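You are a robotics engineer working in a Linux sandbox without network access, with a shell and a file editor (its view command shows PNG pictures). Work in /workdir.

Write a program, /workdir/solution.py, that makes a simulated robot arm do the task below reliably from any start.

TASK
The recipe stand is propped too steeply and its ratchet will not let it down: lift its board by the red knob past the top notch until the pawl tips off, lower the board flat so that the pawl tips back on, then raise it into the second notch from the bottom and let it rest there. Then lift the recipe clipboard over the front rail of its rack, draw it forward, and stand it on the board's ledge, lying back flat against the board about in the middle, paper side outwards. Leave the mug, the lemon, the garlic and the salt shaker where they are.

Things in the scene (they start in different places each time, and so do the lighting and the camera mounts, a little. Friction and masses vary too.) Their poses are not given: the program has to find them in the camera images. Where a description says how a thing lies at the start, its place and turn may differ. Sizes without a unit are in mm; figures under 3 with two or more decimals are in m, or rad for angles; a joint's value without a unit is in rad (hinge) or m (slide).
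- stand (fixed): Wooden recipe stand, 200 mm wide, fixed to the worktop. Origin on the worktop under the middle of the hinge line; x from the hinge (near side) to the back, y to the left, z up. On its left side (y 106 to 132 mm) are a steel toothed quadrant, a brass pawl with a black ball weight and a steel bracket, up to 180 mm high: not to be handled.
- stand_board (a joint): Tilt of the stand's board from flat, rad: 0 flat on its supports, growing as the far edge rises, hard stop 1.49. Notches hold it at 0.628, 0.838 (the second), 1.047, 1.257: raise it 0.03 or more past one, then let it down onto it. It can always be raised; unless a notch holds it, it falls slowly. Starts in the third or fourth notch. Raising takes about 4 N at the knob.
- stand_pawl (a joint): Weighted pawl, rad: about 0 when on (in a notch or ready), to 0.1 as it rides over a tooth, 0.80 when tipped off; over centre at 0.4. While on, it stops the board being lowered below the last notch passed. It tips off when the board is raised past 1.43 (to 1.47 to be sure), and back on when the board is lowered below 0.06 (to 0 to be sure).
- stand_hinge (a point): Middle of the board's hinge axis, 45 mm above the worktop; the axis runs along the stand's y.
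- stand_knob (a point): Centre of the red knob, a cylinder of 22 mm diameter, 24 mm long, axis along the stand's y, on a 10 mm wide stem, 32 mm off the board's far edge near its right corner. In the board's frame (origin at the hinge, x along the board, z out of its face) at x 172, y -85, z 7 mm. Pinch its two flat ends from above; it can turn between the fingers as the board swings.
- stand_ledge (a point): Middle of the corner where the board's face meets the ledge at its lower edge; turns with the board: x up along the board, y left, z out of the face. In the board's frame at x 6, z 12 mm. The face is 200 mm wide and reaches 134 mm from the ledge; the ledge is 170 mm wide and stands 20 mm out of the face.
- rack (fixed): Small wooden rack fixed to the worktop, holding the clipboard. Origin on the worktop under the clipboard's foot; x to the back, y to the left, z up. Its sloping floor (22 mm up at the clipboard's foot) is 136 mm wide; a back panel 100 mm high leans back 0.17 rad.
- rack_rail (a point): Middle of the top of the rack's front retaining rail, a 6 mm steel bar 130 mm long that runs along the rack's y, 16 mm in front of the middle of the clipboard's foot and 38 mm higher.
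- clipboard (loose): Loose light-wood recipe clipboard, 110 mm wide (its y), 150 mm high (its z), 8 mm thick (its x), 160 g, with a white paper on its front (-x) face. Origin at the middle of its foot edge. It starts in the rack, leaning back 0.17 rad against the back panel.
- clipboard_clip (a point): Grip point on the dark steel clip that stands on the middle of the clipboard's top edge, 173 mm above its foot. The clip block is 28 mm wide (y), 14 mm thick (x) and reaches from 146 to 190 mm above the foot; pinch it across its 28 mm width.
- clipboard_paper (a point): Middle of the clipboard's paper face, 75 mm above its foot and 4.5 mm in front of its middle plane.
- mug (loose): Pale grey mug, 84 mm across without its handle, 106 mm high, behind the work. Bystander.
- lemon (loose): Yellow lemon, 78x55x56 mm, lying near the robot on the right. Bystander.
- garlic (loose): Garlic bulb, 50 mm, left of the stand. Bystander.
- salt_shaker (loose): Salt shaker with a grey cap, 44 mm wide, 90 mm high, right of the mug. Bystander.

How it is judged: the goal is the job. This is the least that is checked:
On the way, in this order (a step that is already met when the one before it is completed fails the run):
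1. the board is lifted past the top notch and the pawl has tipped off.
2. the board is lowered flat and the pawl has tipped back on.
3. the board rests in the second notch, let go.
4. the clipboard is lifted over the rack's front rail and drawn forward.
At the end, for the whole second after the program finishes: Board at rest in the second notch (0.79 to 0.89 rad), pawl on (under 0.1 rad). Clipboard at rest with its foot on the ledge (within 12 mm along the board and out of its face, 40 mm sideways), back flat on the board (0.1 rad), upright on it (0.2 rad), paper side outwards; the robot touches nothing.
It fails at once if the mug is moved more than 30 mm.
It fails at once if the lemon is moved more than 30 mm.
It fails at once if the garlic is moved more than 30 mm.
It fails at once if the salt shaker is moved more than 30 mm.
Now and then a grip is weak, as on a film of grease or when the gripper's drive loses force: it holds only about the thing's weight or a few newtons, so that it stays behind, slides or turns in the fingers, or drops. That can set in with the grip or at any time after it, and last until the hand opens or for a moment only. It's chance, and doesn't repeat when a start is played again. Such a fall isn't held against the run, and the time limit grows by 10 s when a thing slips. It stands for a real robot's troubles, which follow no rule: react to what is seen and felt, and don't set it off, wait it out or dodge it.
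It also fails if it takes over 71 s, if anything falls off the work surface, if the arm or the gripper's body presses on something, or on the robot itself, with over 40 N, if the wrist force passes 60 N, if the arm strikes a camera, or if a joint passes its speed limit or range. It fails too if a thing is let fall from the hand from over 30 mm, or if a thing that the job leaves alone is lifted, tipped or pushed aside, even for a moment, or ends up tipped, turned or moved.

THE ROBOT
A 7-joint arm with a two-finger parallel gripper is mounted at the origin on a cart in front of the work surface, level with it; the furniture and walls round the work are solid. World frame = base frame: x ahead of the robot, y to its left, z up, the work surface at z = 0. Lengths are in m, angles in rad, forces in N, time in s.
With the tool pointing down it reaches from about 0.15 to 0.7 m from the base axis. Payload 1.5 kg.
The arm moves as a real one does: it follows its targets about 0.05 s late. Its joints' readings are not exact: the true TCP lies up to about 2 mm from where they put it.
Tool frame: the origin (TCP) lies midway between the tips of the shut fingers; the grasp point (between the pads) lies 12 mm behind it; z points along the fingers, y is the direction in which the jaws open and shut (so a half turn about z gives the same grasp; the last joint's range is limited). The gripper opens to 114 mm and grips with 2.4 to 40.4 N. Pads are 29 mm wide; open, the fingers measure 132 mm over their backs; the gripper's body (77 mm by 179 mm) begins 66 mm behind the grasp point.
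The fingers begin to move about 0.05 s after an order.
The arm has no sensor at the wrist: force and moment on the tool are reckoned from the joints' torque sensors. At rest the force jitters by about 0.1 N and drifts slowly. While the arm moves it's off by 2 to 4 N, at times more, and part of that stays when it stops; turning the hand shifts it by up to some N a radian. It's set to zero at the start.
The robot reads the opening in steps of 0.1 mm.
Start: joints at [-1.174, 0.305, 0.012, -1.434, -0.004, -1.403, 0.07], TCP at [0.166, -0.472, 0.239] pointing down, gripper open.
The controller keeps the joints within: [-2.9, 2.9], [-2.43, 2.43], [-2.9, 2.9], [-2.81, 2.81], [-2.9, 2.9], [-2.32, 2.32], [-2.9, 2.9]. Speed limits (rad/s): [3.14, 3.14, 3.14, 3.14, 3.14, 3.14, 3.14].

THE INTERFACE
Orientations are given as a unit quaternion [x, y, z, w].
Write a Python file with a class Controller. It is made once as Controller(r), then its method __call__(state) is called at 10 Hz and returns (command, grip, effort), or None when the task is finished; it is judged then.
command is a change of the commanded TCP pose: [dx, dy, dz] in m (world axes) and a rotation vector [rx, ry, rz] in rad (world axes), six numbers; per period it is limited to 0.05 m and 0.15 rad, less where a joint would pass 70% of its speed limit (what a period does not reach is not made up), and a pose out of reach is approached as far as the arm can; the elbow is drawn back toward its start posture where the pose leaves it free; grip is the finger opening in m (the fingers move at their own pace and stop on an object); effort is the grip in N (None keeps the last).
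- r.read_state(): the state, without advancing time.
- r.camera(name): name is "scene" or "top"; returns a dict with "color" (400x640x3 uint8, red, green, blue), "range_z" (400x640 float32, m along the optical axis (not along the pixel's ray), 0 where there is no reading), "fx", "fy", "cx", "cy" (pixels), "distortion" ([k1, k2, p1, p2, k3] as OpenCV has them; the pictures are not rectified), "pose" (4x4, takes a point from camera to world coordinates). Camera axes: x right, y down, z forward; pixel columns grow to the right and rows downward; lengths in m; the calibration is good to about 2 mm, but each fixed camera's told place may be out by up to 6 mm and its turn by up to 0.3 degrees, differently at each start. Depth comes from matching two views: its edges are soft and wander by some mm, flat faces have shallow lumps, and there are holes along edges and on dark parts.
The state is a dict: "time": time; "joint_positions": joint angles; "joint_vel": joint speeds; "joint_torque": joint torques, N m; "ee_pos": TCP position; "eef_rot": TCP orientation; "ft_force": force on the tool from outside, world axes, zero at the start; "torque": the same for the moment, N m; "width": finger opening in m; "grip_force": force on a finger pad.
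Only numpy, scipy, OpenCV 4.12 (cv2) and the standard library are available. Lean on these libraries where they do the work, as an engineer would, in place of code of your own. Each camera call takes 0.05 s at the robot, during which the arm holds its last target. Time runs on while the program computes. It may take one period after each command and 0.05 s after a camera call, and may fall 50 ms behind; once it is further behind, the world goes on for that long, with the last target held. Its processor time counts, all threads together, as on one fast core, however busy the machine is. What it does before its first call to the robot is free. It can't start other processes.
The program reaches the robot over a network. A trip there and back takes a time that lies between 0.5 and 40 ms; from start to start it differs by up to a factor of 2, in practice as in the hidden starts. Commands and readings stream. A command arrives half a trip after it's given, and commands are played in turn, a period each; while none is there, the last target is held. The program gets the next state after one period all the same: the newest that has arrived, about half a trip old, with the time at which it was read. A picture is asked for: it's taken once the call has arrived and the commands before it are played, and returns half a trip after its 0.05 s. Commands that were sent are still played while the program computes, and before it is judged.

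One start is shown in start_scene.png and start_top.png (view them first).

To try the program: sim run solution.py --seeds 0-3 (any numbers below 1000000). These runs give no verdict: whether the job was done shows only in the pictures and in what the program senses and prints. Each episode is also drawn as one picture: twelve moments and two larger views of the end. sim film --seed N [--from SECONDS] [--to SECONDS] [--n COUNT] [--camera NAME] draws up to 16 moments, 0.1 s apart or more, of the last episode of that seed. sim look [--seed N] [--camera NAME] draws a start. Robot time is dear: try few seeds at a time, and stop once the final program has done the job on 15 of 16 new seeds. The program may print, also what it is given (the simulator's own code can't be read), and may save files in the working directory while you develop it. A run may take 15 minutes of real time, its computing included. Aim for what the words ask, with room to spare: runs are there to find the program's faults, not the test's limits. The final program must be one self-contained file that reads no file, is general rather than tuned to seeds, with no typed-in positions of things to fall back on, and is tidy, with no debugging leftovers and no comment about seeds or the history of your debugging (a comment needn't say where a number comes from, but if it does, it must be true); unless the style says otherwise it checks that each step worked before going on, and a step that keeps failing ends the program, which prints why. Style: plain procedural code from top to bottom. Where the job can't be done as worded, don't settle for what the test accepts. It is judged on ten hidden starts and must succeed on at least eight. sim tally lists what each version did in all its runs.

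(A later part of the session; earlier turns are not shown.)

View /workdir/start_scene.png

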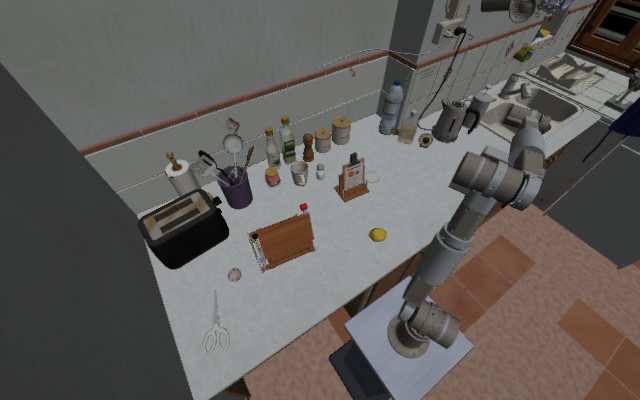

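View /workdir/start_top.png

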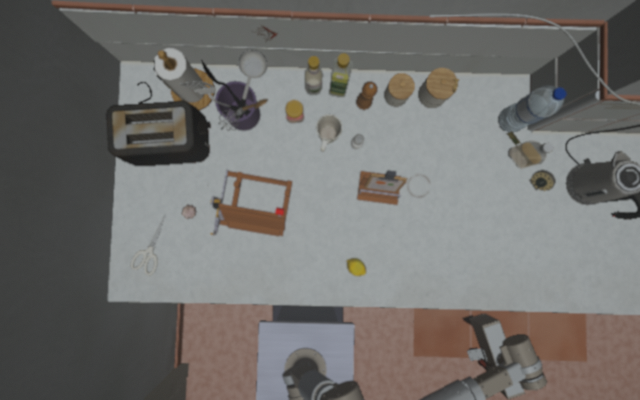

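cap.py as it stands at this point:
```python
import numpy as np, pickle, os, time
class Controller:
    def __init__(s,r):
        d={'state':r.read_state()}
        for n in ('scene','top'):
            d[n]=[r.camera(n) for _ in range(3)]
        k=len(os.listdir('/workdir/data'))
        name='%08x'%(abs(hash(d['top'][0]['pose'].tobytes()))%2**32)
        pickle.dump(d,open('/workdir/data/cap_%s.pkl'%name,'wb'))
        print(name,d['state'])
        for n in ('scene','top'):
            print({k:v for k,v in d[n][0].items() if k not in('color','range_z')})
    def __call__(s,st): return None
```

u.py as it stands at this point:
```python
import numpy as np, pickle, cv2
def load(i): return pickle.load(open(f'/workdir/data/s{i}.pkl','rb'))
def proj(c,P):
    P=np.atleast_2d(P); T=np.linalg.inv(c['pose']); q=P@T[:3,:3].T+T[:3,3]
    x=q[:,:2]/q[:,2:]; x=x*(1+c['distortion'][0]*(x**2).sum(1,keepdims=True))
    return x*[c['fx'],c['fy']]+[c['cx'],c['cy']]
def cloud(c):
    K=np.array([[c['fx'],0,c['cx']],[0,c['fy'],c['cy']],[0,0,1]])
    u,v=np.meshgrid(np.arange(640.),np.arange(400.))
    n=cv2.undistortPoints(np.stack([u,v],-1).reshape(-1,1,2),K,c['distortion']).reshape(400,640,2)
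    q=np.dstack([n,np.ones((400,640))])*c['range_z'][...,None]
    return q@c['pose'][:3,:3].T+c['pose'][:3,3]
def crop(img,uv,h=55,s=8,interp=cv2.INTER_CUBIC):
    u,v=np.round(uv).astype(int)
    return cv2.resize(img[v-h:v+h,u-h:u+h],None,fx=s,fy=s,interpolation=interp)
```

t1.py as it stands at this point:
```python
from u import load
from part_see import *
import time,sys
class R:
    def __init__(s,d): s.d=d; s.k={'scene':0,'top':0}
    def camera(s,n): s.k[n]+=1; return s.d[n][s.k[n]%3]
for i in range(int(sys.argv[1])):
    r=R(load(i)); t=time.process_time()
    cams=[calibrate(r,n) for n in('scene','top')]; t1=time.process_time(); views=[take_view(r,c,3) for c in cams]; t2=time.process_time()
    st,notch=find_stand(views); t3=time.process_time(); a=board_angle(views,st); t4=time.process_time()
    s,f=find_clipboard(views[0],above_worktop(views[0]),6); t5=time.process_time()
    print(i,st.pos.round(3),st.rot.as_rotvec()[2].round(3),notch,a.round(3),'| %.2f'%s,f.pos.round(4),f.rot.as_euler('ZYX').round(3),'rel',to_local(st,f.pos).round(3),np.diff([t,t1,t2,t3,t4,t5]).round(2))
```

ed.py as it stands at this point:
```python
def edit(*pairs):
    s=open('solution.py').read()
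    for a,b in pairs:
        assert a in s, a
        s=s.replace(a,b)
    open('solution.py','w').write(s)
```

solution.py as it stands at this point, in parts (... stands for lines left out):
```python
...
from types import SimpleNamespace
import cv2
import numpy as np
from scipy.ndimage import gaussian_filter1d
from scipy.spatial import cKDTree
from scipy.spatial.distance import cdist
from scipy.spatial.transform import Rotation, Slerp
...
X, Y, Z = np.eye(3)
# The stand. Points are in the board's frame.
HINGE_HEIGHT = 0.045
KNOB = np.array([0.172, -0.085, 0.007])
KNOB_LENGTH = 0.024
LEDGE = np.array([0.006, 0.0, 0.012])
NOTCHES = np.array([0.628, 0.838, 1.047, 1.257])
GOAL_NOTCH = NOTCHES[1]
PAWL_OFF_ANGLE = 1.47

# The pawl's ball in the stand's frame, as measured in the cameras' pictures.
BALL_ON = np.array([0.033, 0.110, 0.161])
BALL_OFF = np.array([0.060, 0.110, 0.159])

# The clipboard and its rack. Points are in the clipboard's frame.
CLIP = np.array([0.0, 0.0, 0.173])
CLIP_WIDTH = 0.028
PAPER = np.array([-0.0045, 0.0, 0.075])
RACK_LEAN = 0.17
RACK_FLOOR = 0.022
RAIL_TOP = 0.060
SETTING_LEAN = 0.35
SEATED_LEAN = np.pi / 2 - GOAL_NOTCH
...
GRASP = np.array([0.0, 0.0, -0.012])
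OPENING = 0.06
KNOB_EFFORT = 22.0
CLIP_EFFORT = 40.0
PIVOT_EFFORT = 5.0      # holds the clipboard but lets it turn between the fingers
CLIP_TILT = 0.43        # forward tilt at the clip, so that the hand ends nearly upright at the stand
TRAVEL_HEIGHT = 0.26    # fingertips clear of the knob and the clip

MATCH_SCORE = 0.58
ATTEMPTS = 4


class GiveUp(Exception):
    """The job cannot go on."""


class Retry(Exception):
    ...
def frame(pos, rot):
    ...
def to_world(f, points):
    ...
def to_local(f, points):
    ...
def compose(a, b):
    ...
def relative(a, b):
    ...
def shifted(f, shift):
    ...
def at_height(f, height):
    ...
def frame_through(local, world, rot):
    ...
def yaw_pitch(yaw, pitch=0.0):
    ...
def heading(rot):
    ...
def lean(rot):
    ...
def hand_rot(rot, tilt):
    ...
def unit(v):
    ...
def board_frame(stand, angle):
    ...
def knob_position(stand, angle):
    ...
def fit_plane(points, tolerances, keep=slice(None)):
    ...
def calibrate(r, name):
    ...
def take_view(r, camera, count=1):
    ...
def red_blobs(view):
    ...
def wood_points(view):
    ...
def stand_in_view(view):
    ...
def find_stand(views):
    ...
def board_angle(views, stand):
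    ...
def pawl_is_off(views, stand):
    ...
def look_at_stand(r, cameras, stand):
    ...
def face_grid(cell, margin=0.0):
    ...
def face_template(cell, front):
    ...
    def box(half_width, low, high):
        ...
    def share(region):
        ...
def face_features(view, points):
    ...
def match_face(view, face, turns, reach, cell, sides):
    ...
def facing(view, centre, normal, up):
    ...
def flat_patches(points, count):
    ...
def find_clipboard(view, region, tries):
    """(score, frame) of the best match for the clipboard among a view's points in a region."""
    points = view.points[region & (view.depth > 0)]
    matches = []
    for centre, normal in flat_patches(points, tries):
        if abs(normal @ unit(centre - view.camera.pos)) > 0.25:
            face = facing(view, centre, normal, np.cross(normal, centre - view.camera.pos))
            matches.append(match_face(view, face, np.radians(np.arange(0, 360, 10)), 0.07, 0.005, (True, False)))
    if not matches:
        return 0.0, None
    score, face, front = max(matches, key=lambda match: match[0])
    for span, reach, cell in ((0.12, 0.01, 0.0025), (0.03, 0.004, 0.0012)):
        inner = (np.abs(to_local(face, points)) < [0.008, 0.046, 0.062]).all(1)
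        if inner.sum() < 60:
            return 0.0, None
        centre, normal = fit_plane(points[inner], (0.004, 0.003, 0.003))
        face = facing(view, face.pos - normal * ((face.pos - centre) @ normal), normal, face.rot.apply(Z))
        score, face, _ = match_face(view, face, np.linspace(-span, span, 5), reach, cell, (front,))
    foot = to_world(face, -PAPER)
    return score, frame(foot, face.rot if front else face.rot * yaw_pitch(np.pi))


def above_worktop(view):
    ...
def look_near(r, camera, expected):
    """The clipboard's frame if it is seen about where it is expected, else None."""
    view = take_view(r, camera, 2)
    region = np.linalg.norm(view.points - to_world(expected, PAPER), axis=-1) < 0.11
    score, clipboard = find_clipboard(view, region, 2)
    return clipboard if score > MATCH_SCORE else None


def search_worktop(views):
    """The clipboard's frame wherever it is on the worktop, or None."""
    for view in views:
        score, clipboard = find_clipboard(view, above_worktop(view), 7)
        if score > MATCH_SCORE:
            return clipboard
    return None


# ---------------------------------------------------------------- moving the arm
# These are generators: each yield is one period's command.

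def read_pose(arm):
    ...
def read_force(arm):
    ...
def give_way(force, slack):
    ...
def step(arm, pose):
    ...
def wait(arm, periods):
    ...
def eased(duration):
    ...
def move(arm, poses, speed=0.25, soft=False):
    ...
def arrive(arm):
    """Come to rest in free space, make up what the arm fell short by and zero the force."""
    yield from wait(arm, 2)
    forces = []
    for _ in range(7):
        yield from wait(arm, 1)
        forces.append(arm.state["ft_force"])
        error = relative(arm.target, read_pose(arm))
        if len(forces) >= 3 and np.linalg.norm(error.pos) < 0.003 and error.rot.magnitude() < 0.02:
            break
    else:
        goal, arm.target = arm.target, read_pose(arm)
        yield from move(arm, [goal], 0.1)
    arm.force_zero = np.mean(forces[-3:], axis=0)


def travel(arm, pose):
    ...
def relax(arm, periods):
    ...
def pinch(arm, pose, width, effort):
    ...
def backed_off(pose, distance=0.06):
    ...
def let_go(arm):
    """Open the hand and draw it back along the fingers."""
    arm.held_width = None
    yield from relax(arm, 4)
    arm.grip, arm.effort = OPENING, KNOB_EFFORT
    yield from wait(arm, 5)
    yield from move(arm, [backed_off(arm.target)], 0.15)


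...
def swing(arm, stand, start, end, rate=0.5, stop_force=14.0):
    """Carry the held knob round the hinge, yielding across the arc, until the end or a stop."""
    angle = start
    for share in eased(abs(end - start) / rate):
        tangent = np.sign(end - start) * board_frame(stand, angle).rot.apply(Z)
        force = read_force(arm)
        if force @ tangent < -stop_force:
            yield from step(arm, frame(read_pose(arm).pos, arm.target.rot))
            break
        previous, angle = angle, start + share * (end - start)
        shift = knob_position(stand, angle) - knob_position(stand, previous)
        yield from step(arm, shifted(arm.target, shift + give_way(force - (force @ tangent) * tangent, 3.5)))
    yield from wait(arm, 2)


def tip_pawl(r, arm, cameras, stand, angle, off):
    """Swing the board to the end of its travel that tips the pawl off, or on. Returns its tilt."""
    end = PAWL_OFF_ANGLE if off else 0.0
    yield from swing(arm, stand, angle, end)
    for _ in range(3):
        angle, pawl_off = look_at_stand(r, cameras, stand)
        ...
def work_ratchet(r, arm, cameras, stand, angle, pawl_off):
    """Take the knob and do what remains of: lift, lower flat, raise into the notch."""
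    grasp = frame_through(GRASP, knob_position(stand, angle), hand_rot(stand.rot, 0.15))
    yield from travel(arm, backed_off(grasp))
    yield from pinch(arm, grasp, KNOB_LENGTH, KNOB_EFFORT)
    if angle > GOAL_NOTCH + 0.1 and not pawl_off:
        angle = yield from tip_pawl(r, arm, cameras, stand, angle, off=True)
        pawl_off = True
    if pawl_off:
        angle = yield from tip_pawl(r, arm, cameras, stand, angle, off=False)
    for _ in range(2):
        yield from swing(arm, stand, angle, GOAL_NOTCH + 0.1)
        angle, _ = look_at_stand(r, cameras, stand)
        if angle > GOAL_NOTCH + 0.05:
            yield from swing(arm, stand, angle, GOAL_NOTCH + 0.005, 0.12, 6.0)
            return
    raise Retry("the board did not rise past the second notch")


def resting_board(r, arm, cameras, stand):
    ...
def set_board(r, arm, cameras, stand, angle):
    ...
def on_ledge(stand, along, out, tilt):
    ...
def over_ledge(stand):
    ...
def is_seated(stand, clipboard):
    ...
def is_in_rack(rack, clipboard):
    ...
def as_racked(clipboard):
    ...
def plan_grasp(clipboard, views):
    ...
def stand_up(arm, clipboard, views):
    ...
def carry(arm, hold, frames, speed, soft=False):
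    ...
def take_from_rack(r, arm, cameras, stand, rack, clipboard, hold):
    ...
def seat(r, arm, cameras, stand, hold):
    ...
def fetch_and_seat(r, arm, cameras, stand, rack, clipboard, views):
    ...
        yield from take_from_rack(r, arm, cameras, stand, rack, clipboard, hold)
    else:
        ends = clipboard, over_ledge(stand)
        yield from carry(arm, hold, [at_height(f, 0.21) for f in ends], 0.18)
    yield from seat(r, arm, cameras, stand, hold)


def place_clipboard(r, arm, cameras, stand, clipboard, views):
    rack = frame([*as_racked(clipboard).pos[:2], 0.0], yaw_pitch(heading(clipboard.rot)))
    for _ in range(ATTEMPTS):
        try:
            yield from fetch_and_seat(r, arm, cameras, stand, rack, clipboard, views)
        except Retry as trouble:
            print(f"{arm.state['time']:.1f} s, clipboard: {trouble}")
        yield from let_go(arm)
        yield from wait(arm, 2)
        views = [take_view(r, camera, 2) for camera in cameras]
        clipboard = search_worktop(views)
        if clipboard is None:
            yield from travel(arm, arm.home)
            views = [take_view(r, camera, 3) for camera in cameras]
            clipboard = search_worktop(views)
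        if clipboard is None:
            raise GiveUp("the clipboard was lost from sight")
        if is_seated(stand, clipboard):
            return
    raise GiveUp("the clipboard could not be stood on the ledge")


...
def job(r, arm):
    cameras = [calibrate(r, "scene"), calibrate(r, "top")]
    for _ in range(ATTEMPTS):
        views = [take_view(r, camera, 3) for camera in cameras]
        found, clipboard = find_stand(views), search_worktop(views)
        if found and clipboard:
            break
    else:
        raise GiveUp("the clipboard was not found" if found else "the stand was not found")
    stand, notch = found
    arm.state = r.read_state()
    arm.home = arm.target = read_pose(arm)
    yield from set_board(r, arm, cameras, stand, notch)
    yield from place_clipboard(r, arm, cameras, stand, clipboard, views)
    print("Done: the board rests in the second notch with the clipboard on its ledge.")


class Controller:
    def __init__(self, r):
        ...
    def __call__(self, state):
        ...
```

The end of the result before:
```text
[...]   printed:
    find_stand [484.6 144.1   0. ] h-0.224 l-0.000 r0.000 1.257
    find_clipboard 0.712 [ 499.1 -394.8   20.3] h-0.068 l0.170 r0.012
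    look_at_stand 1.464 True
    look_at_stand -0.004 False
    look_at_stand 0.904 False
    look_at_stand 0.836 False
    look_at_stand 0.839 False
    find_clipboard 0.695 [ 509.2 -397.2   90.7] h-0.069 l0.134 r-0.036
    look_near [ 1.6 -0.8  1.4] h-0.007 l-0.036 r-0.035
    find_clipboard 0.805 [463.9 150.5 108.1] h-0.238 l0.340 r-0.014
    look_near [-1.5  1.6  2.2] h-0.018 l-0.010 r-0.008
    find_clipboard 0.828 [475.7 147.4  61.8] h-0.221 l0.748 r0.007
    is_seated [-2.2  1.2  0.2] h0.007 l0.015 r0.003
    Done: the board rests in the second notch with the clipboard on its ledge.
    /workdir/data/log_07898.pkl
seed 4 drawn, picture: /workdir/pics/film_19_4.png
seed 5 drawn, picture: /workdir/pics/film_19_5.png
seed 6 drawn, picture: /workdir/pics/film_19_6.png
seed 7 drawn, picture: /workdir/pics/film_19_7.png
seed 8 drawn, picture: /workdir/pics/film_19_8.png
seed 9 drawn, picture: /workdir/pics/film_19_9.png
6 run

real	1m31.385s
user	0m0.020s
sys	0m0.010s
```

```bash
cd /workdir; cat > cap.py <<'E'
import pickle
class Controller:
    def __init__(s,r):
        d={n:[r.camera(n) for _ in range(3)] for n in ('scene','top')}
        name='%05d'%(abs(d['scene'][0]['pose'][1,3])*1e7%1e5)
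        pickle.dump(d,open('/workdir/data/cap_%s.pkl'%name,'wb')); print('CAP',name)
    def __call__(s,st): return None
E
i=6; for n in $(sim run cap.py --seeds 6-31 | awk '/CAP/{print $2}'); do mv data/cap_$n.pkl data/s$i.pkl; i=$((i+1)); done
cat > t1.py <<'E'
from u import load
import solution as S
from solution import *
np.set_printoptions(suppress=True,linewidth=200,precision=3)
import time,sys
class R:
    def __init__(s,d): s.d=d; s.k={'scene':0,'top':0}
    def camera(s,n): s.k[n]+=1; return s.d[n][s.k[n]%3]
mf=S.match_face; sc=[]
def m(*a):
    o=mf(*a); sc.append(o[0]); return o
S.match_face=m; ims=[]
for i in range(int(sys.argv[1])):
    r=R(load(i)); sc.clear()
    cams=[calibrate(r,n) for n in('scene','top')]; views=[take_view(r,c,3) for c in cams]
    a,b=[stand_in_view(v) for v in views]
    st,notch=find_stand(views)
    s,f=find_clipboard(views[0],above_worktop(views[0]),7)
    print(i,st.pos[:2],'%.2f'%heading(st.rot),(a and b) and ((a[0]-b[0])[:2]*1000).round(),'%.3f %.3f'%(a[1]-b[1],board_angle(views,st)-notch),pawl_is_off(views,st),'| %.2f'%s,np.round(sc[:-2],2),f.pos,f.rot.as_euler('ZYX').round(2),'rel',to_local(st,f.pos)[:2])
    ims.append(r.d['scene'][0]['color'][120:290,220:460,::-1])
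cv2.imwrite('pics/all.png',np.vstack([np.hstack(ims[i:i+8]) for i in range(0,32,8)]))
E
OMP_NUM_THREADS=1 python3 t1.py 32
python3 -c "
import pickle,numpy as np
for n in ('60233','55545','74587'):
  log,_=pickle.load(open('data/log_%s.pkl'%n,'rb'));Q=np.array([l[0]['joint_positions'] for l in log]);print(Q.min(0).round(2),Q.max(0).round(2))"
```

View /workdir/pics/all.png

```text
0 [0.486 0.017] -0.26 [-5. -8.] 0.026 -0.001 False | 0.70 [0.26 0.41 0.19 0.21 0.65 0.4  0.2 ] [ 0.562 -0.337  0.022] [ 0.05  0.19 -0.01] rel [ 0.166 -0.323]
1 [0.465 0.137] 0.21 [ 5. -5.] 0.003 -0.001 False | 0.71 [0.22 0.4  0.22 0.18 0.59 0.21 0.29] [ 0.558 -0.255  0.02 ] [-0.04  0.17 -0.01] rel [ 0.008 -0.403]
2 [0.467 0.156] -0.23 [-3.  2.] 0.016 0.000 False | 0.80 [0.07 0.42 0.15 0.21 0.75 0.2  0.4 ] [ 0.583 -0.34   0.021] [-0.16  0.18 -0.01] rel [ 0.225 -0.457]
3 [0.54  0.036] 0.06 [-3.  1.] -0.008 -0.003 False | 0.77 [0.1  0.4  0.1  0.74 0.2  0.16 0.15] [ 0.456 -0.202  0.022] [-0.11  0.17 -0.02] rel [-0.099 -0.233]
4 [0.549 0.018] -0.21 [ 5. -5.] 0.025 -0.004 False | 0.74 [0.14 0.43 0.22 0.07 0.68 0.17 0.21] [ 0.539 -0.42   0.022] [-0.15  0.19  0.  ] rel [ 0.083 -0.431]
5 [0.515 0.156] -0.08 [ 4. -0.] 0.001 -0.001 False | 0.72 [0.11 0.42 0.24 0.23 0.69 0.16 0.27] [ 0.59  -0.254  0.022] [ 0.11  0.17 -0.  ] rel [ 0.106 -0.403]
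6 [0.429 0.144] 0.02 [ 8. -2.] -0.010 -0.005 False | 0.75 [0.11 0.38 0.15 0.23 0.71 0.21 0.08] [ 0.574 -0.267  0.022] [-0.04  0.22  0.02] rel [ 0.135 -0.415]
7 [0.542 0.053] -0.13 [ 4. -4.] -0.012 -0.001 False | 0.65 [0.09 0.42 0.16 0.21 0.61 0.29 0.21] [ 0.455 -0.331  0.022] [0.12 0.19 0.01] rel [-0.035 -0.393]
8 [0.566 0.055] 0.14 [-4. -2.] -0.007 -0.004 False | 0.66 [0.16 0.42 0.12 0.21 0.18 0.62 0.41] [ 0.554 -0.304  0.021] [-0.05  0.15 -0.04] rel [-0.062 -0.354]
9 [0.484 0.144] -0.23 [-6. -5.] 0.020 -0.000 False | 0.73 [0.09 0.42 0.15 0.26 0.22 0.67 0.4 ] [ 0.498 -0.396  0.021] [-0.07  0.17  0.  ] rel [ 0.135 -0.523]
10 [0.427 0.09 ] -0.18 [-0.  3.] -0.001 -0.001 False | 0.63 [0.28 0.42 0.22 0.32 0.6  0.17 0.24] [ 0.534 -0.439  0.023] [ 0.05  0.17 -0.01] rel [ 0.2   -0.501]
11 [0.427 0.189] -0.25 [ 4. -1.] 0.031 0.001 False | 0.78 [0.09 0.41 0.1  0.23 0.74 0.16 0.16] [ 0.505 -0.379  0.021] [-0.17  0.18 -0.02] rel [ 0.216 -0.531]
12 [0.493 0.151] -0.16 [-1.  1.] 0.007 -0.002 False | 0.67 [0.12 0.41 0.21 0.15 0.64 0.18 0.41] [ 0.448 -0.346  0.022] [-0.16  0.17 -0.02] rel [ 0.035 -0.499]
13 [0.379 0.243] -0.13 [-5. -1.] 0.009 0.001 False | 0.77 [0.13 0.41 0.22 0.74 0.09 0.23 0.34] [ 0.416 -0.232  0.023] [-0.21  0.16 -0.03] rel [ 0.098 -0.466]
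14 [0.555 0.133] 0.18 [ 2. -8.] 0.004 -0.004 False | 0.57 [0.22 0.4  0.23 0.28 0.55 0.23 0.2 ] [ 0.514 -0.272  0.027] [ 0.08  0.15 -0.05] rel [-0.112 -0.391]
15 [0.451 0.22 ] -0.21 [-8. -2.] -0.040 -0.008 False | 0.78 [0.14 0.4  0.21 0.21 0.7  0.23 0.21] [ 0.467 -0.438  0.023] [-0.06  0.19 -0.02] rel [ 0.156 -0.639]
16 [0.506 0.022] 0.25 [ 6. -2.] -0.011 -0.002 False | 0.65 [0.12 0.4  0.22 0.62 0.17 0.14 0.13] [ 0.477 -0.241  0.021] [0.05 0.18 0.01] rel [-0.094 -0.247]
17 [0.475 0.091] -0.08 [9. 2.] 0.039 0.001 False | 0.64 [0.08 0.4  0.15 0.23 0.22 0.51 0.29] [ 0.533 -0.411  0.02 ] [ 0.03  0.16 -0.01] rel [ 0.101 -0.495]
18 [0.429 0.164] -0.23 [-4. -4.] 0.020 -0.001 False | 0.64 [0.15 0.38 0.22 0.09 0.61 0.16 0.3 ] [ 0.525 -0.313  0.023] [ 0.02  0.18 -0.02] rel [ 0.2   -0.443]
19 [0.537 0.127] -0.21 [-1. -1.] -0.008 -0.002 False | 0.74 [0.13 0.41 0.22 0.09 0.71 0.21 0.42] [ 0.577 -0.323  0.022] [ 0.02  0.17 -0.03] rel [ 0.132 -0.432]
20 [0.452 0.014] 0.01 [-3. -6.] -0.024 -0.006 False | 0.63 [0.27 0.4  0.29 0.23 0.16 0.57 0.33] [ 0.585 -0.347  0.027] [ 0.19  0.16 -0.05] rel [ 0.129 -0.364]
21 [0.527 0.12 ] -0.20 [-5. -5.] 0.007 -0.000 False | 0.76 [0.17 0.42 0.22 0.24 0.09 0.65 0.13] [ 0.564 -0.319  0.02 ] [-0.18  0.16 -0.02] rel [ 0.125 -0.422]
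22 [0.459 0.088] 0.08 [2. 2.] -0.002 -0.004 False | 0.55 [0.12 0.41 0.16 0.2  0.4  0.11 0.51] [ 0.517 -0.386  0.026] [ 0.1   0.17 -0.02] rel [ 0.02  -0.478]
23 [0.528 0.093] -0.21 [-5.  3.] 0.004 -0.002 False | 0.74 [0.12 0.42 0.22 0.18 0.68 0.16 0.13] [ 0.482 -0.388  0.022] [-0.11  0.2   0.03] rel [ 0.054 -0.48 ]
24 [0.449 0.011] 0.01 [ 4. -3.] -0.002 -0.001 False | 0.78 [0.14 0.4  0.21 0.7  0.07 0.26 0.3 ] [ 0.462 -0.249  0.022] [-0.17  0.18 -0.01] rel [ 0.01 -0.26]
25 [ 0.446 -0.073] -0.07 [-2. -7.] -0.023 -0.003 False | 0.61 [0.11 0.4  0.22 0.06 0.15 0.16 0.57] [ 0.402 -0.477  0.023] [ 0.12  0.16 -0.  ] rel [-0.016 -0.407]
26 [ 0.504 -0.003] 0.11 [8. 2.] 0.018 0.000 False | 0.75 [0.14 0.41 0.1  0.22 0.7  0.24 0.24] [ 0.585 -0.346  0.022] [-0.15  0.18 -0.01] rel [ 0.041 -0.35 ]
27 [0.508 0.025] -0.08 [-1. -5.] -0.010 -0.007 False | 0.74 [0.21 0.41 0.21 0.7  0.26 0.19 0.33] [ 0.558 -0.351  0.022] [-0.09  0.2   0.01] rel [ 0.079 -0.37 ]
28 [0.405 0.228] -0.23 [ 2. -1.] -0.011 -0.006 False | 0.56 [0.22 0.32 0.21 0.14 0.54 0.18 0.27] [ 0.512 -0.247  0.024] [ 0.18  0.18 -0.01] rel [ 0.214 -0.438]
29 [0.472 0.026] -0.12 [-1. -4.] -0.009 -0.005 False | 0.65 [0.14 0.4  0.23 0.59 0.25 0.19 0.26] [ 0.416 -0.331  0.023] [-0.09  0.17 -0.03] rel [-0.013 -0.361]
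30 [0.559 0.002] 0.05 [2. 3.] -0.026 -0.005 False | 0.75 [0.31 0.41 0.21 0.28 0.7  0.12 0.28] [ 0.5   -0.394  0.021] [-0.13  0.18  0.  ] rel [-0.08  -0.392]
31 [0.508 0.063] -0.02 [-1.  1.] 0.031 0.001 False | 0.69 [0.13 0.42 0.23 0.2  0.14 0.67 0.2 ] [ 0.583 -0.339  0.02 ] [-0.13  0.18 -0.02] rel [ 0.083 -0.401]
[-1.17 -0.08 -0.   -1.92 -0.2  -2.01 -0.64] [ 0.09  0.96  0.43 -0.31  0.24 -0.87  0.11]
[-1.17 -0.11 -0.03 -1.96 -0.21 -1.89 -1.05] [ 0.09  0.83  0.4  -0.57  0.37 -0.87  0.55]
[-1.17 -0.23 -0.1  -2.05 -0.18 -1.64 -0.53] [ 0.32  0.61  0.46 -1.09  0.24 -0.83  0.58]
```

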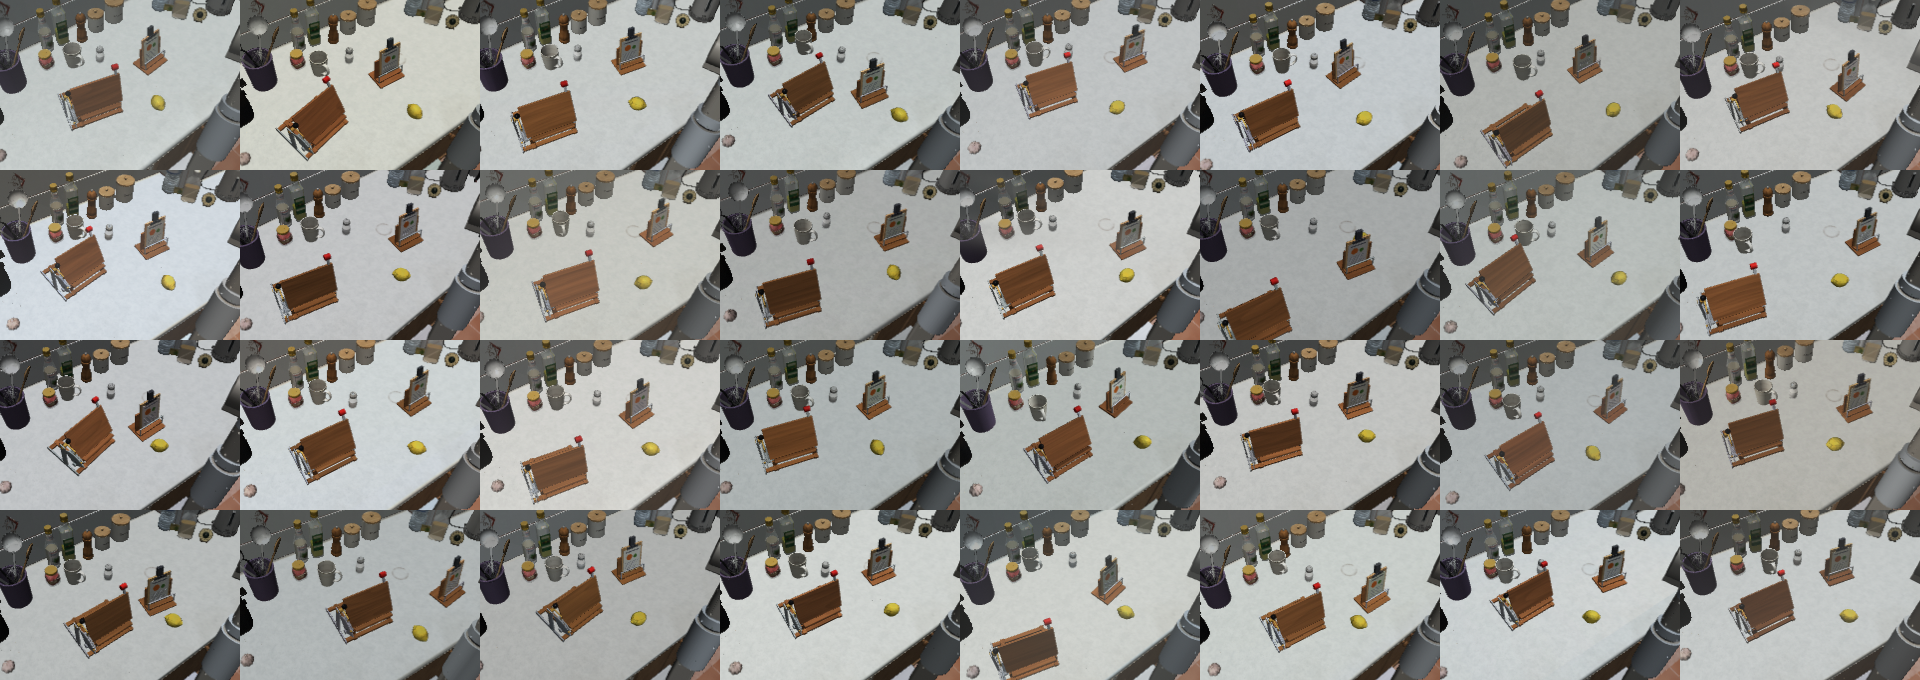

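```bash
cd /workdir; python3 - <<'E'
from ed import edit
edit(('''def search_worktop(views):
    """The clipboard's frame wherever it is on the worktop, or None."""
    for view in views:
        score, clipboard = find_clipboard(view, above_worktop(view), 7)
        if score > MATCH_SCORE:
            return clipboard
    return None
''','''def search_worktop(views, board, least_score=FAIR_MATCH):
    """The clipboard's frame wherever it is on the worktop, or None. Skips the stand's board."""
    matches = []
    for view in views:
        region = above_worktop(view)
        off_board = np.abs(to_local(board, view.points[region]) - [0.07, 0.0, 0.006]) > [0.08, 0.11, 0.0105]
        region[region] = off_board.any(1)
        matches.append(find_clipboard(view, region, 12))
        if matches[-1][0] > GOOD_MATCH:
            break
    score, clipboard = max(matches, key=lambda match: match[0])
    return clipboard if score > least_score else None
'''),
("MATCH_SCORE = 0.58\n","FAIR_MATCH, GOOD_MATCH = 0.47, 0.62\n"),("MATCH_SCORE","FAIR_MATCH"),
('''0.07, 0.005, (True, False)))
''','''0.07, 0.005, (True, False)))
            if matches[-1][0] > GOOD_MATCH:
                break
'''),
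('''        found, clipboard = find_stand(views), search_worktop(views)
        if found and clipboard:
''','''        found = find_stand(views)
        clipboard = found and search_worktop(views[:1], board_frame(*found))
        if clipboard:
'''),
('''        yield from wait(arm, 2)
        views = [take_view(r, camera, 2) for camera in cameras]
        clipboard = search_worktop(views)
        if clipboard is None:
            yield from travel(arm, arm.home)
            views = [take_view(r, camera, 3) for camera in cameras]
            clipboard = search_worktop(views)
        if clipboard is None:
            raise GiveUp("the clipboard was lost from sight")
''','''        clipboard, views = yield from find_again(r, arm, cameras, stand)
'''),
('''def place_clipboard(r, arm, cameras, stand, clipboard, views):
    rack = frame([*as_racked(clipboard).pos[:2], 0.0], yaw_pitch(heading(clipboard.rot)))
''','''def find_again(r, arm, cameras, stand):
    """(frame, views) of the released clipboard; the arm leaves the view if it has to."""
    board = board_frame(stand, GOAL_NOTCH)
    yield from wait(arm, 2)
    views = [take_view(r, camera, 3) for camera in cameras]
    clipboard = search_worktop(views, board, GOOD_MATCH)
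    if clipboard is None:
        yield from travel(arm, arm.home)
        views = [take_view(r, camera, 3) for camera in cameras]
        clipboard = search_worktop(views, board)
    if clipboard is None:
        raise GiveUp("the clipboard was lost from sight")
    return clipboard, views


def place_clipboard(r, arm, cameras, stand, clipboard, views):
    rack = frame([*clipboard.pos[:2], 0.0], yaw_pitch(heading(clipboard.rot)))
'''),
("cameras, stand, clipboard, views)\n    print","cameras, stand, as_racked(clipboard), views)\n    print"),
('''    """Open the hand and draw it back along the fingers."""''','''    """Open the hand and draw it back, tilted at least a little forward to spare the arm's reach."""'''),
('''    yield from move(arm, [backed_off(arm.target)], 0.15)
''','''    tilt = np.arcsin(arm.target.rot.apply(X)[2])
    righted = frame(arm.target.pos, arm.target.rot * yaw_pitch(0.0, max(0.05 - tilt, 0.0)))
    yield from move(arm, [backed_off(righted)], 0.15)
'''),
("PAWL_OFF_ANGLE = 1.47\n","PAWL_OFF_ANGLE = 1.485  # of the hand; the board stays about 0.02 behind it\n"),
("GOAL_NOTCH + 0.1)\n        angle, _","GOAL_NOTCH + 0.12)\n        angle, _"),
)
E
sed -i 's/s,f=find_clipboard(views\[0\],above_worktop(views\[0\]),7)/f=search_worktop(views[:1],board_frame(st,notch)); s=sc[-1]/; s/print(i,st.pos.*/print(i,"%.2f"%s,np.round(sc[:-2],2),f.pos,f.rot.as_euler("ZYX").round(2))/' t1.py; OMP_NUM_THREADS=1 python3 t1.py 32
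cat > part_inj.py <<'E'

_inj = dict(n=0, done=False)
def inject(s, st, out):
    held = s.arm.held_width
    if _inj['done']: return out
    if held == WHAT: _inj['n'] += 1
    elif _inj['n'] > 0: _inj['done'] = True; return out
    if START <= _inj['n'] < START + LEN:
        if _inj['n'] == START: print('INJECT', st['time'])
        return (out[0], WHAT + 0.002, 5.0) if MODE == 'open' else (out[0], out[1], 2.4)
    return out
E
cat > inj.sh <<'E'
# name seed what start len mode
(cat solution.py part_log.py part_inj.py; echo "WHAT,START,LEN,MODE=$3,$4,$5,'$6'") > inj_$1.py; sim run inj_$1.py --seeds $2
E
bash inj.sh a 2 0.028 36 4 open; bash inj.sh b 6 0.024 30 6 open
```

```text
0 0.70 [0.22 0.21 0.65] [ 0.562 -0.339  0.021] [ 0.05  0.19 -0.01]
1 0.71 [0.19 0.22 0.68] [ 0.558 -0.255  0.02 ] [-0.04  0.17 -0.01]
2 0.80 [0.07 0.21 0.08 0.76] [ 0.583 -0.34   0.021] [-0.16  0.18 -0.01]
3 0.77 [0.14 0.72] [ 0.456 -0.201  0.022] [-0.11  0.17 -0.01]
4 0.74 [0.14 0.22 0.69] [ 0.539 -0.42   0.022] [-0.15  0.19  0.  ]
5 0.72 [0.12 0.24 0.68] [ 0.59  -0.253  0.021] [0.11 0.17 0.  ]
6 0.75 [0.11 0.15 0.22 0.7 ] [ 0.574 -0.267  0.021] [-0.04  0.22  0.02]
7 0.65 [0.09 0.16 0.21 0.3  0.61 0.2  0.26 0.15] [ 0.455 -0.33   0.022] [0.12 0.19 0.01]
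8 0.66 [0.13 0.21 0.62] [ 0.554 -0.303  0.022] [-0.05  0.15 -0.03]
9 0.73 [0.12 0.22 0.27 0.66] [ 0.497 -0.395  0.02 ] [-0.07  0.17  0.02]
10 0.63 [0.32 0.25 0.22 0.59 0.12 0.2  0.21 0.25 0.24] [ 0.534 -0.439  0.023] [ 0.05  0.17 -0.01]
11 0.78 [0.14 0.23 0.07 0.73] [ 0.506 -0.378  0.022] [-0.17  0.18 -0.01]
12 0.67 [0.15 0.21 0.11 0.64] [ 0.448 -0.346  0.023] [-0.16  0.17 -0.02]
13 0.77 [0.13 0.22 0.72] [ 0.416 -0.231  0.022] [-0.21  0.16 -0.03]
14 0.57 [0.25 0.24 0.2  0.55 0.23 0.26 0.23 0.17] [ 0.513 -0.27   0.027] [ 0.08  0.15 -0.04]
15 0.78 [0.15 0.2  0.21 0.7 ] [ 0.467 -0.437  0.023] [-0.06  0.19 -0.  ]
16 0.65 [0.11 0.18 0.21 0.61 0.16 0.13 0.27 0.25 0.23 0.27] [ 0.477 -0.241  0.021] [0.05 0.18 0.01]
17 0.64 [0.08 0.15 0.23 0.59 0.23 0.12 0.26 0.3 ] [ 0.533 -0.41   0.021] [ 0.04  0.16 -0.01]
18 0.64 [0.12 0.22 0.18 0.63] [ 0.524 -0.311  0.022] [ 0.03  0.18 -0.  ]
19 0.74 [0.09 0.23 0.14 0.7 ] [ 0.577 -0.322  0.023] [ 0.02  0.17 -0.02]
20 0.63 [0.27 0.33 0.22 0.59 0.19 0.27 0.3  0.27 0.21 0.19 0.22] [ 0.585 -0.346  0.027] [ 0.19  0.16 -0.04]
21 0.75 [0.24 0.16 0.21 0.66] [ 0.564 -0.319  0.02 ] [-0.18  0.16 -0.03]
22 0.55 [0.11 0.15 0.2  0.11 0.51 0.16 0.25 0.25 0.22 0.21 0.24] [ 0.517 -0.387  0.025] [ 0.1   0.17 -0.02]
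23 0.74 [0.09 0.18 0.22 0.68] [ 0.482 -0.389  0.021] [-0.11  0.2   0.01]
24 0.78 [0.14 0.21 0.08 0.72] [ 0.462 -0.249  0.021] [-0.18  0.17 -0.01]
25 0.48 [0.13 0.06 0.23 0.16 0.11 0.45 0.26 0.27 0.2 ] [ 0.399 -0.374  0.033] [-3.11 -0.15 -0.65]
26 0.75 [0.14 0.21 0.1  0.69] [ 0.585 -0.345  0.023] [-0.15  0.18 -0.  ]
27 0.74 [0.21 0.21 0.7 ] [ 0.557 -0.351  0.022] [-0.09  0.2   0.01]
28 0.56 [0.23 0.14 0.21 0.54 0.29 0.16 0.24 0.22] [ 0.512 -0.247  0.024] [ 0.18  0.18 -0.01]
29 0.65 [0.12 0.23 0.62 0.24 0.19 0.26 0.3  0.11] [ 0.416 -0.329  0.023] [-0.09  0.17 -0.02]
30 0.75 [0.3  0.25 0.21 0.72] [ 0.5   -0.392  0.021] [-0.13  0.18  0.01]
31 0.69 [0.17 0.1  0.2  0.23 0.63] [ 0.583 -0.338  0.02 ] [-0.13  0.18 -0.01]
seed 2: stopped at 56.16 s: the program stopped with an error, or used up its computing time (56.16 s, 2.76 s of it while the program computed)
  peaks (forces smoothed over 0.04 s; joint_speed as a share of its limit): {'wrist_N': 9.44, 'joint_speed': 0.34}
  printed:
    Traceback (most recent call last):
      File "/workdir/inj_a.py", line 808, in __call__
        _p.dump((s.log, s.rr.shots), open(name, 'wb')); print(name)
        ~~~~~~~^^^^^^^^^^^^^^^^^^^^^^^^^^^^^^^^^^^^^^^
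    OSError: [Errno 27] File too large
    find_stand [467.3 155.2  -0. ] h-0.219 l-0.000 r0.000 1.047
    find_clipboard 0.796 [ 584.4 -340.    21. ] h-0.155 l0.174 r-0.008
    look_at_stand 1.467 True
    look_at_stand 0.009 False
    look_at_stand 0.940 False
    look_at_stand 0.837 False
    look_at_stand 0.837 False
    find_clipboard 0.766 [ 593.5 -342.    89.1] h-0.166 l0.160 r-0.012
    look_near [ 0.5 -1.1 -0.3] h-0.012 l-0.010 r-0.010
    INJECT 27.7
    28.3 s, clipboard: it slipped out of the fingers
    find_clipboard 0.539 [394.4 -48.3   4.8] h-0.144 l1.560 r0.028
    find_clipboard 0.601 [396.6 -49.3   3.8] h-0.157 l1.534 r-0.003
    find_clipboard 0.772 [394.1 -49.7   4.3] h-0.137 l1.546 r0.013
    is_seated [  23.1 -215.9  -54.4] h0.069 l0.815 r-0.045
    find_clipboard 0.779 [430.6 162.2 113.6] h-0.221 l0.482 r-0.015
    look_near [-18.2  -1.1   2. ] h-0.008 l0.132 r-0.013
    find_clipboard 0.814 [459.7 158.7  62.4] h-0.220 l0.749 r0.014
    is_seated [-1.7  1.7  1.4] h0.008 l0.016 r0.011
    Done: the board rests in the second notch with the clipboard on its ledge.
seed 2 drawn, picture: /workdir/pics/film_46_2.png
1 run
seed 6: ran (36.87 s, 1.07 s of it while the program computed)
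  peaks (forces smoothed over 0.04 s; joint_speed as a share of its limit): {'wrist_N': 10.34, 'joint_speed': 0.34}
  printed:
    find_stand [429.7 143.5   0. ] h0.028 l-0.000 r0.000 1.257
    find_clipboard 0.744 [ 573.5 -269.4   22.3] h-0.040 l0.221 r0.009
    look_at_stand 1.464 True
    INJECT 10.5833
    look_at_stand 0.009 False
    look_at_stand 0.924 False
    look_at_stand 0.833 False
    look_at_stand 0.831 False
    find_clipboard 0.708 [ 587.5 -267.5   90. ] h-0.039 l0.167 r0.001
    look_near [1.4 3.2 0.7] h0.001 l-0.003 r0.001
    find_clipboard 0.768 [410.  147.5 107.7] h0.015 l0.346 r-0.002
    look_near [0.4 4.6 2.5] h-0.013 l-0.004 r0.003
    find_clipboard 0.812 [422.3 141.6  61.1] h0.024 l0.737 r-0.016
    is_seated [-0.3 -1.7  0.9] h-0.014 l0.004 r-0.009
    Done: the board rests in the second notch with the clipboard on its ledge.
    /workdir/data/log_74587.pkl
seed 6 drawn, picture: /workdir/pics/film_47_6.png
1 run
```

View /workdir/pics/film_46_2.png

```bash
cd /workdir; sed -n '/finding the clipboard/,/moving the arm/p' solution.py | sed -n '60,175p'; ulimit -f; ls -la data | head -20
```

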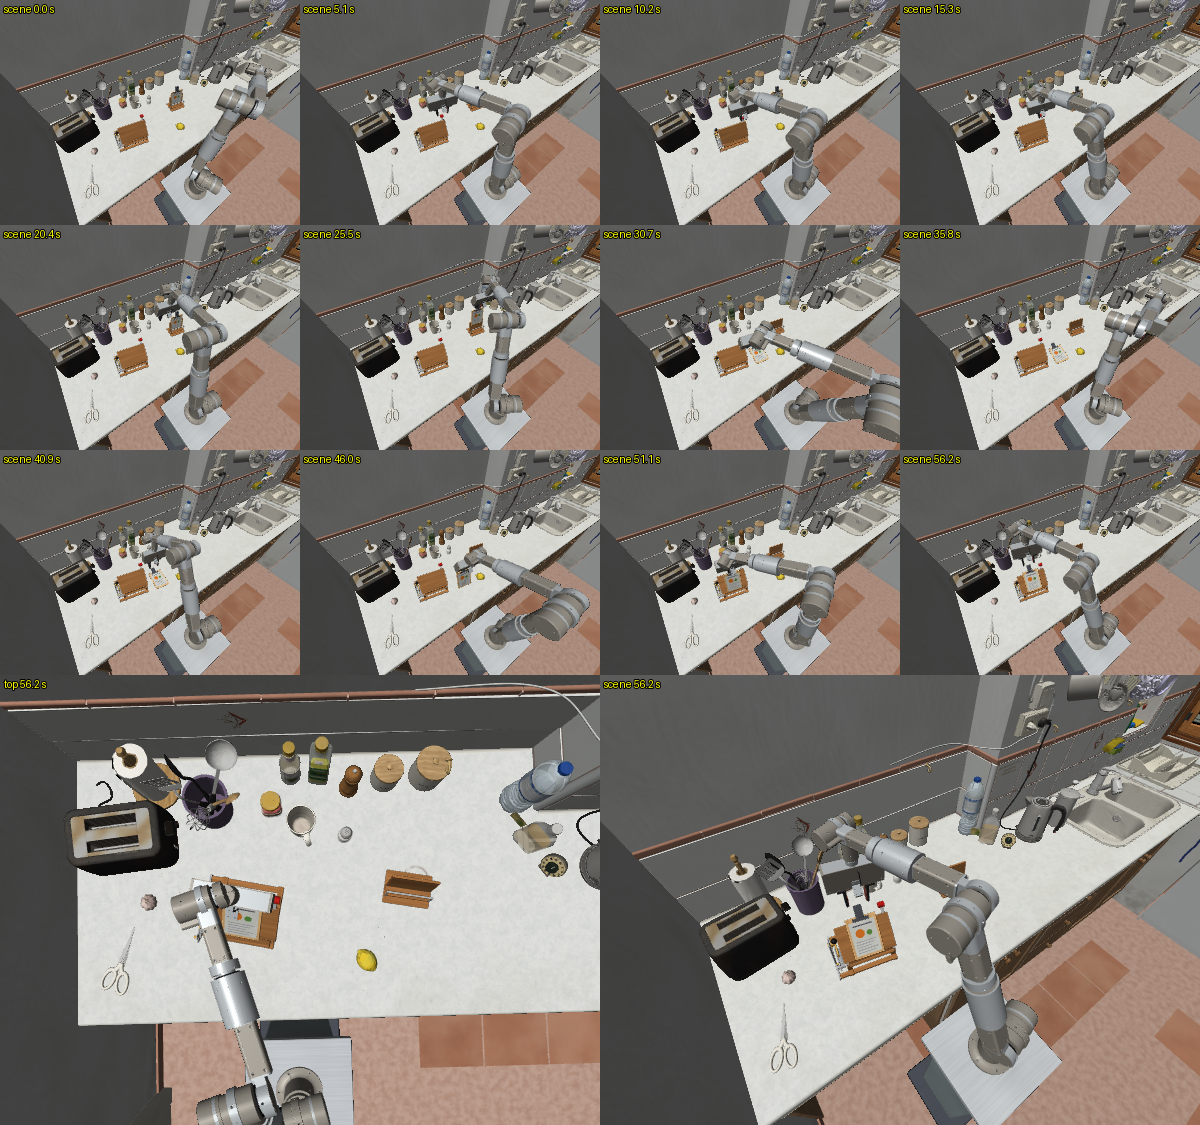

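```text
        features = face_features(view, points)
        for front, template in templates.items():
            _, score, _, (col, row) = cv2.minMaxLoc(cv2.matchTemplate(features, template, cv2.TM_CCORR))
            if score > best[0]:
                middle = points[row + template.shape[0] // 2, col + template.shape[1] // 2]
                best = score, frame(middle, rot), front
    return best


def facing(view, centre, normal, up):
    """A frame on a plane, with x away from the camera and z as near to `up` as may be."""
    away = normal * np.sign(normal @ (centre - view.camera.pos))
    return frame(centre, Rotation.align_vectors([away, up], [X, Z], weights=[np.inf, 1])[0])


def flat_patches(points, count):
    """(centre, normal) of the largest flat patches of about the clipboard's size."""
    if len(points) < 120:
        return
    samples = points[::max(1, len(points) // 150)]
    near = points[cKDTree(points).query(samples, 70)[1]]
    centres = near.mean(1)
    near -= centres[:, None]
    normals = np.linalg.eigh(near.transpose(0, 2, 1) @ near)[1][:, :, 0]
    close = cdist(centres, points) < 0.11
    flat = np.abs(normals @ points.T - (normals * centres).sum(1)[:, None]) < 0.003
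    for _ in range(count):
        best = np.argmax((close & flat).sum(1))
        if (close[best] & flat[best]).sum() < 100:
            return
        centre, normal = fit_plane(points[close[best]], (0.003,) * 3, flat[best, close[best]])
        yield centre, normal
        flat &= ~(close[best] & (np.abs((points - centre) @ normal) < 0.005))


def find_clipboard(view, region, tries):
    """(score, frame) of the best match for the clipboard among a view's points in a region."""
    points = view.points[region & (view.depth > 0)]
    matches = []
    for centre, normal in flat_patches(points, tries):
        if abs(normal @ unit(centre - view.camera.pos)) > 0.25:
            face = facing(view, centre, normal, np.cross(normal, centre - view.camera.pos))
            matches.append(match_face(view, face, np.radians(np.arange(0, 360, 10)), 0.07, 0.005, (True, False)))
            if matches[-1][0] > GOOD_MATCH:
                break
    if not matches:
        return 0.0, None
    score, face, front = max(matches, key=lambda match: match[0])
    for span, reach, cell in ((0.12, 0.01, 0.0025), (0.03, 0.004, 0.0012)):
        inner = (np.abs(to_local(face, points)) < [0.008, 0.046, 0.062]).all(1)
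        if inner.sum() < 60:
            return 0.0, None
        centre, normal = fit_plane(points[inner], (0.004, 0.003, 0.003))
        face = facing(view, face.pos - normal * ((face.pos - centre) @ normal), normal, face.rot.apply(Z))
        score, face, _ = match_face(view, face, np.linspace(-span, span, 5), reach, cell, (front,))
    foot = to_world(face, -PAPER)
    return score, frame(foot, face.rot if front else face.rot * yaw_pitch(np.pi))


def above_worktop(view):
    """Mask of what stands or lies on the worktop within the arm's reach."""
    x, y, z = cv2.split(view.points.astype(np.float32))
    return (cv2.medianBlur(z, 5) > 0.005) & (z < 0.24) & (x > 0.17) & (np.hypot(x, y) < 0.8)


def look_near(r, camera, expected):
    """The clipboard's frame if it is seen about where it is expected, else None."""
    view = take_view(r, camera, 2)
    region = np.linalg.norm(view.points - to_world(expected, PAPER), axis=-1) < 0.11
    score, clipboard = find_clipboard(view, region, 2)
    return clipboard if score > FAIR_MATCH else None


def search_worktop(views, board, least_score=FAIR_MATCH):
    """The clipboard's frame wherever it is on the worktop, or None. Skips the stand's board."""
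    matches = []
    for view in views:
        region = above_worktop(view)
        off_board = np.abs(to_local(board, view.points[region]) - [0.07, 0.0, 0.006]) > [0.08, 0.11, 0.0105]
        region[region] = off_board.any(1)
        matches.append(find_clipboard(view, region, 12))
        if matches[-1][0] > GOOD_MATCH:
            break
    score, clipboard = max(matches, key=lambda match: match[0])
    return clipboard if score > least_score else None


# ---------------------------------------------------------------- moving the arm
unlimited
total 827364
drwxr-xr-x 2 agent agent     4096 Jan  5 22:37 .
drwxr-xr-x 4 agent agent     4096 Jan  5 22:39 ..
-rw-r--r-- 1 agent agent 57568286 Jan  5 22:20 log_03143.pkl
-rw-r--r-- 1 agent agent 46853062 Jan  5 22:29 log_07898.pkl
-rw-r--r-- 1 agent agent 46847812 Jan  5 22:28 log_17766.pkl
-rw-r--r-- 1 agent agent 46850812 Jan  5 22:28 log_55545.pkl
-rw-r--r-- 1 agent agent 46848562 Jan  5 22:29 log_60233.pkl
-rw-r--r-- 1 agent agent 46847062 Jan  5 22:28 log_69702.pkl
-rw-r--r-- 1 agent agent 46826062 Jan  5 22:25 log_73230.pkl
-rw-r--r-- 1 agent agent 50431164 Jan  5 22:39 log_74587.pkl
-rw-r--r-- 1 agent agent 67108864 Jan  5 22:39 log_86382.pkl
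-rw-r--r-- 1 agent agent 46817062 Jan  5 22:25 log_89382.pkl
-rw-r--r-- 1 agent agent 10755169 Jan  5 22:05 s0.pkl
-rw-r--r-- 1 agent agent 10755169 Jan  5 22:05 s1.pkl
-rw-r--r-- 1 agent agent 10754536 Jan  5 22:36 s10.pkl
-rw-r--r-- 1 agent agent 10754536 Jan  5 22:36 s11.pkl
-rw-r--r-- 1 agent agent 10754536 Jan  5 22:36 s12.pkl
-rw-r--r-- 1 agent agent 10754536 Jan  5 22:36 s13.pkl
-rw-r--r-- 1 agent agent 10754536 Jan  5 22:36 s14.pkl
```

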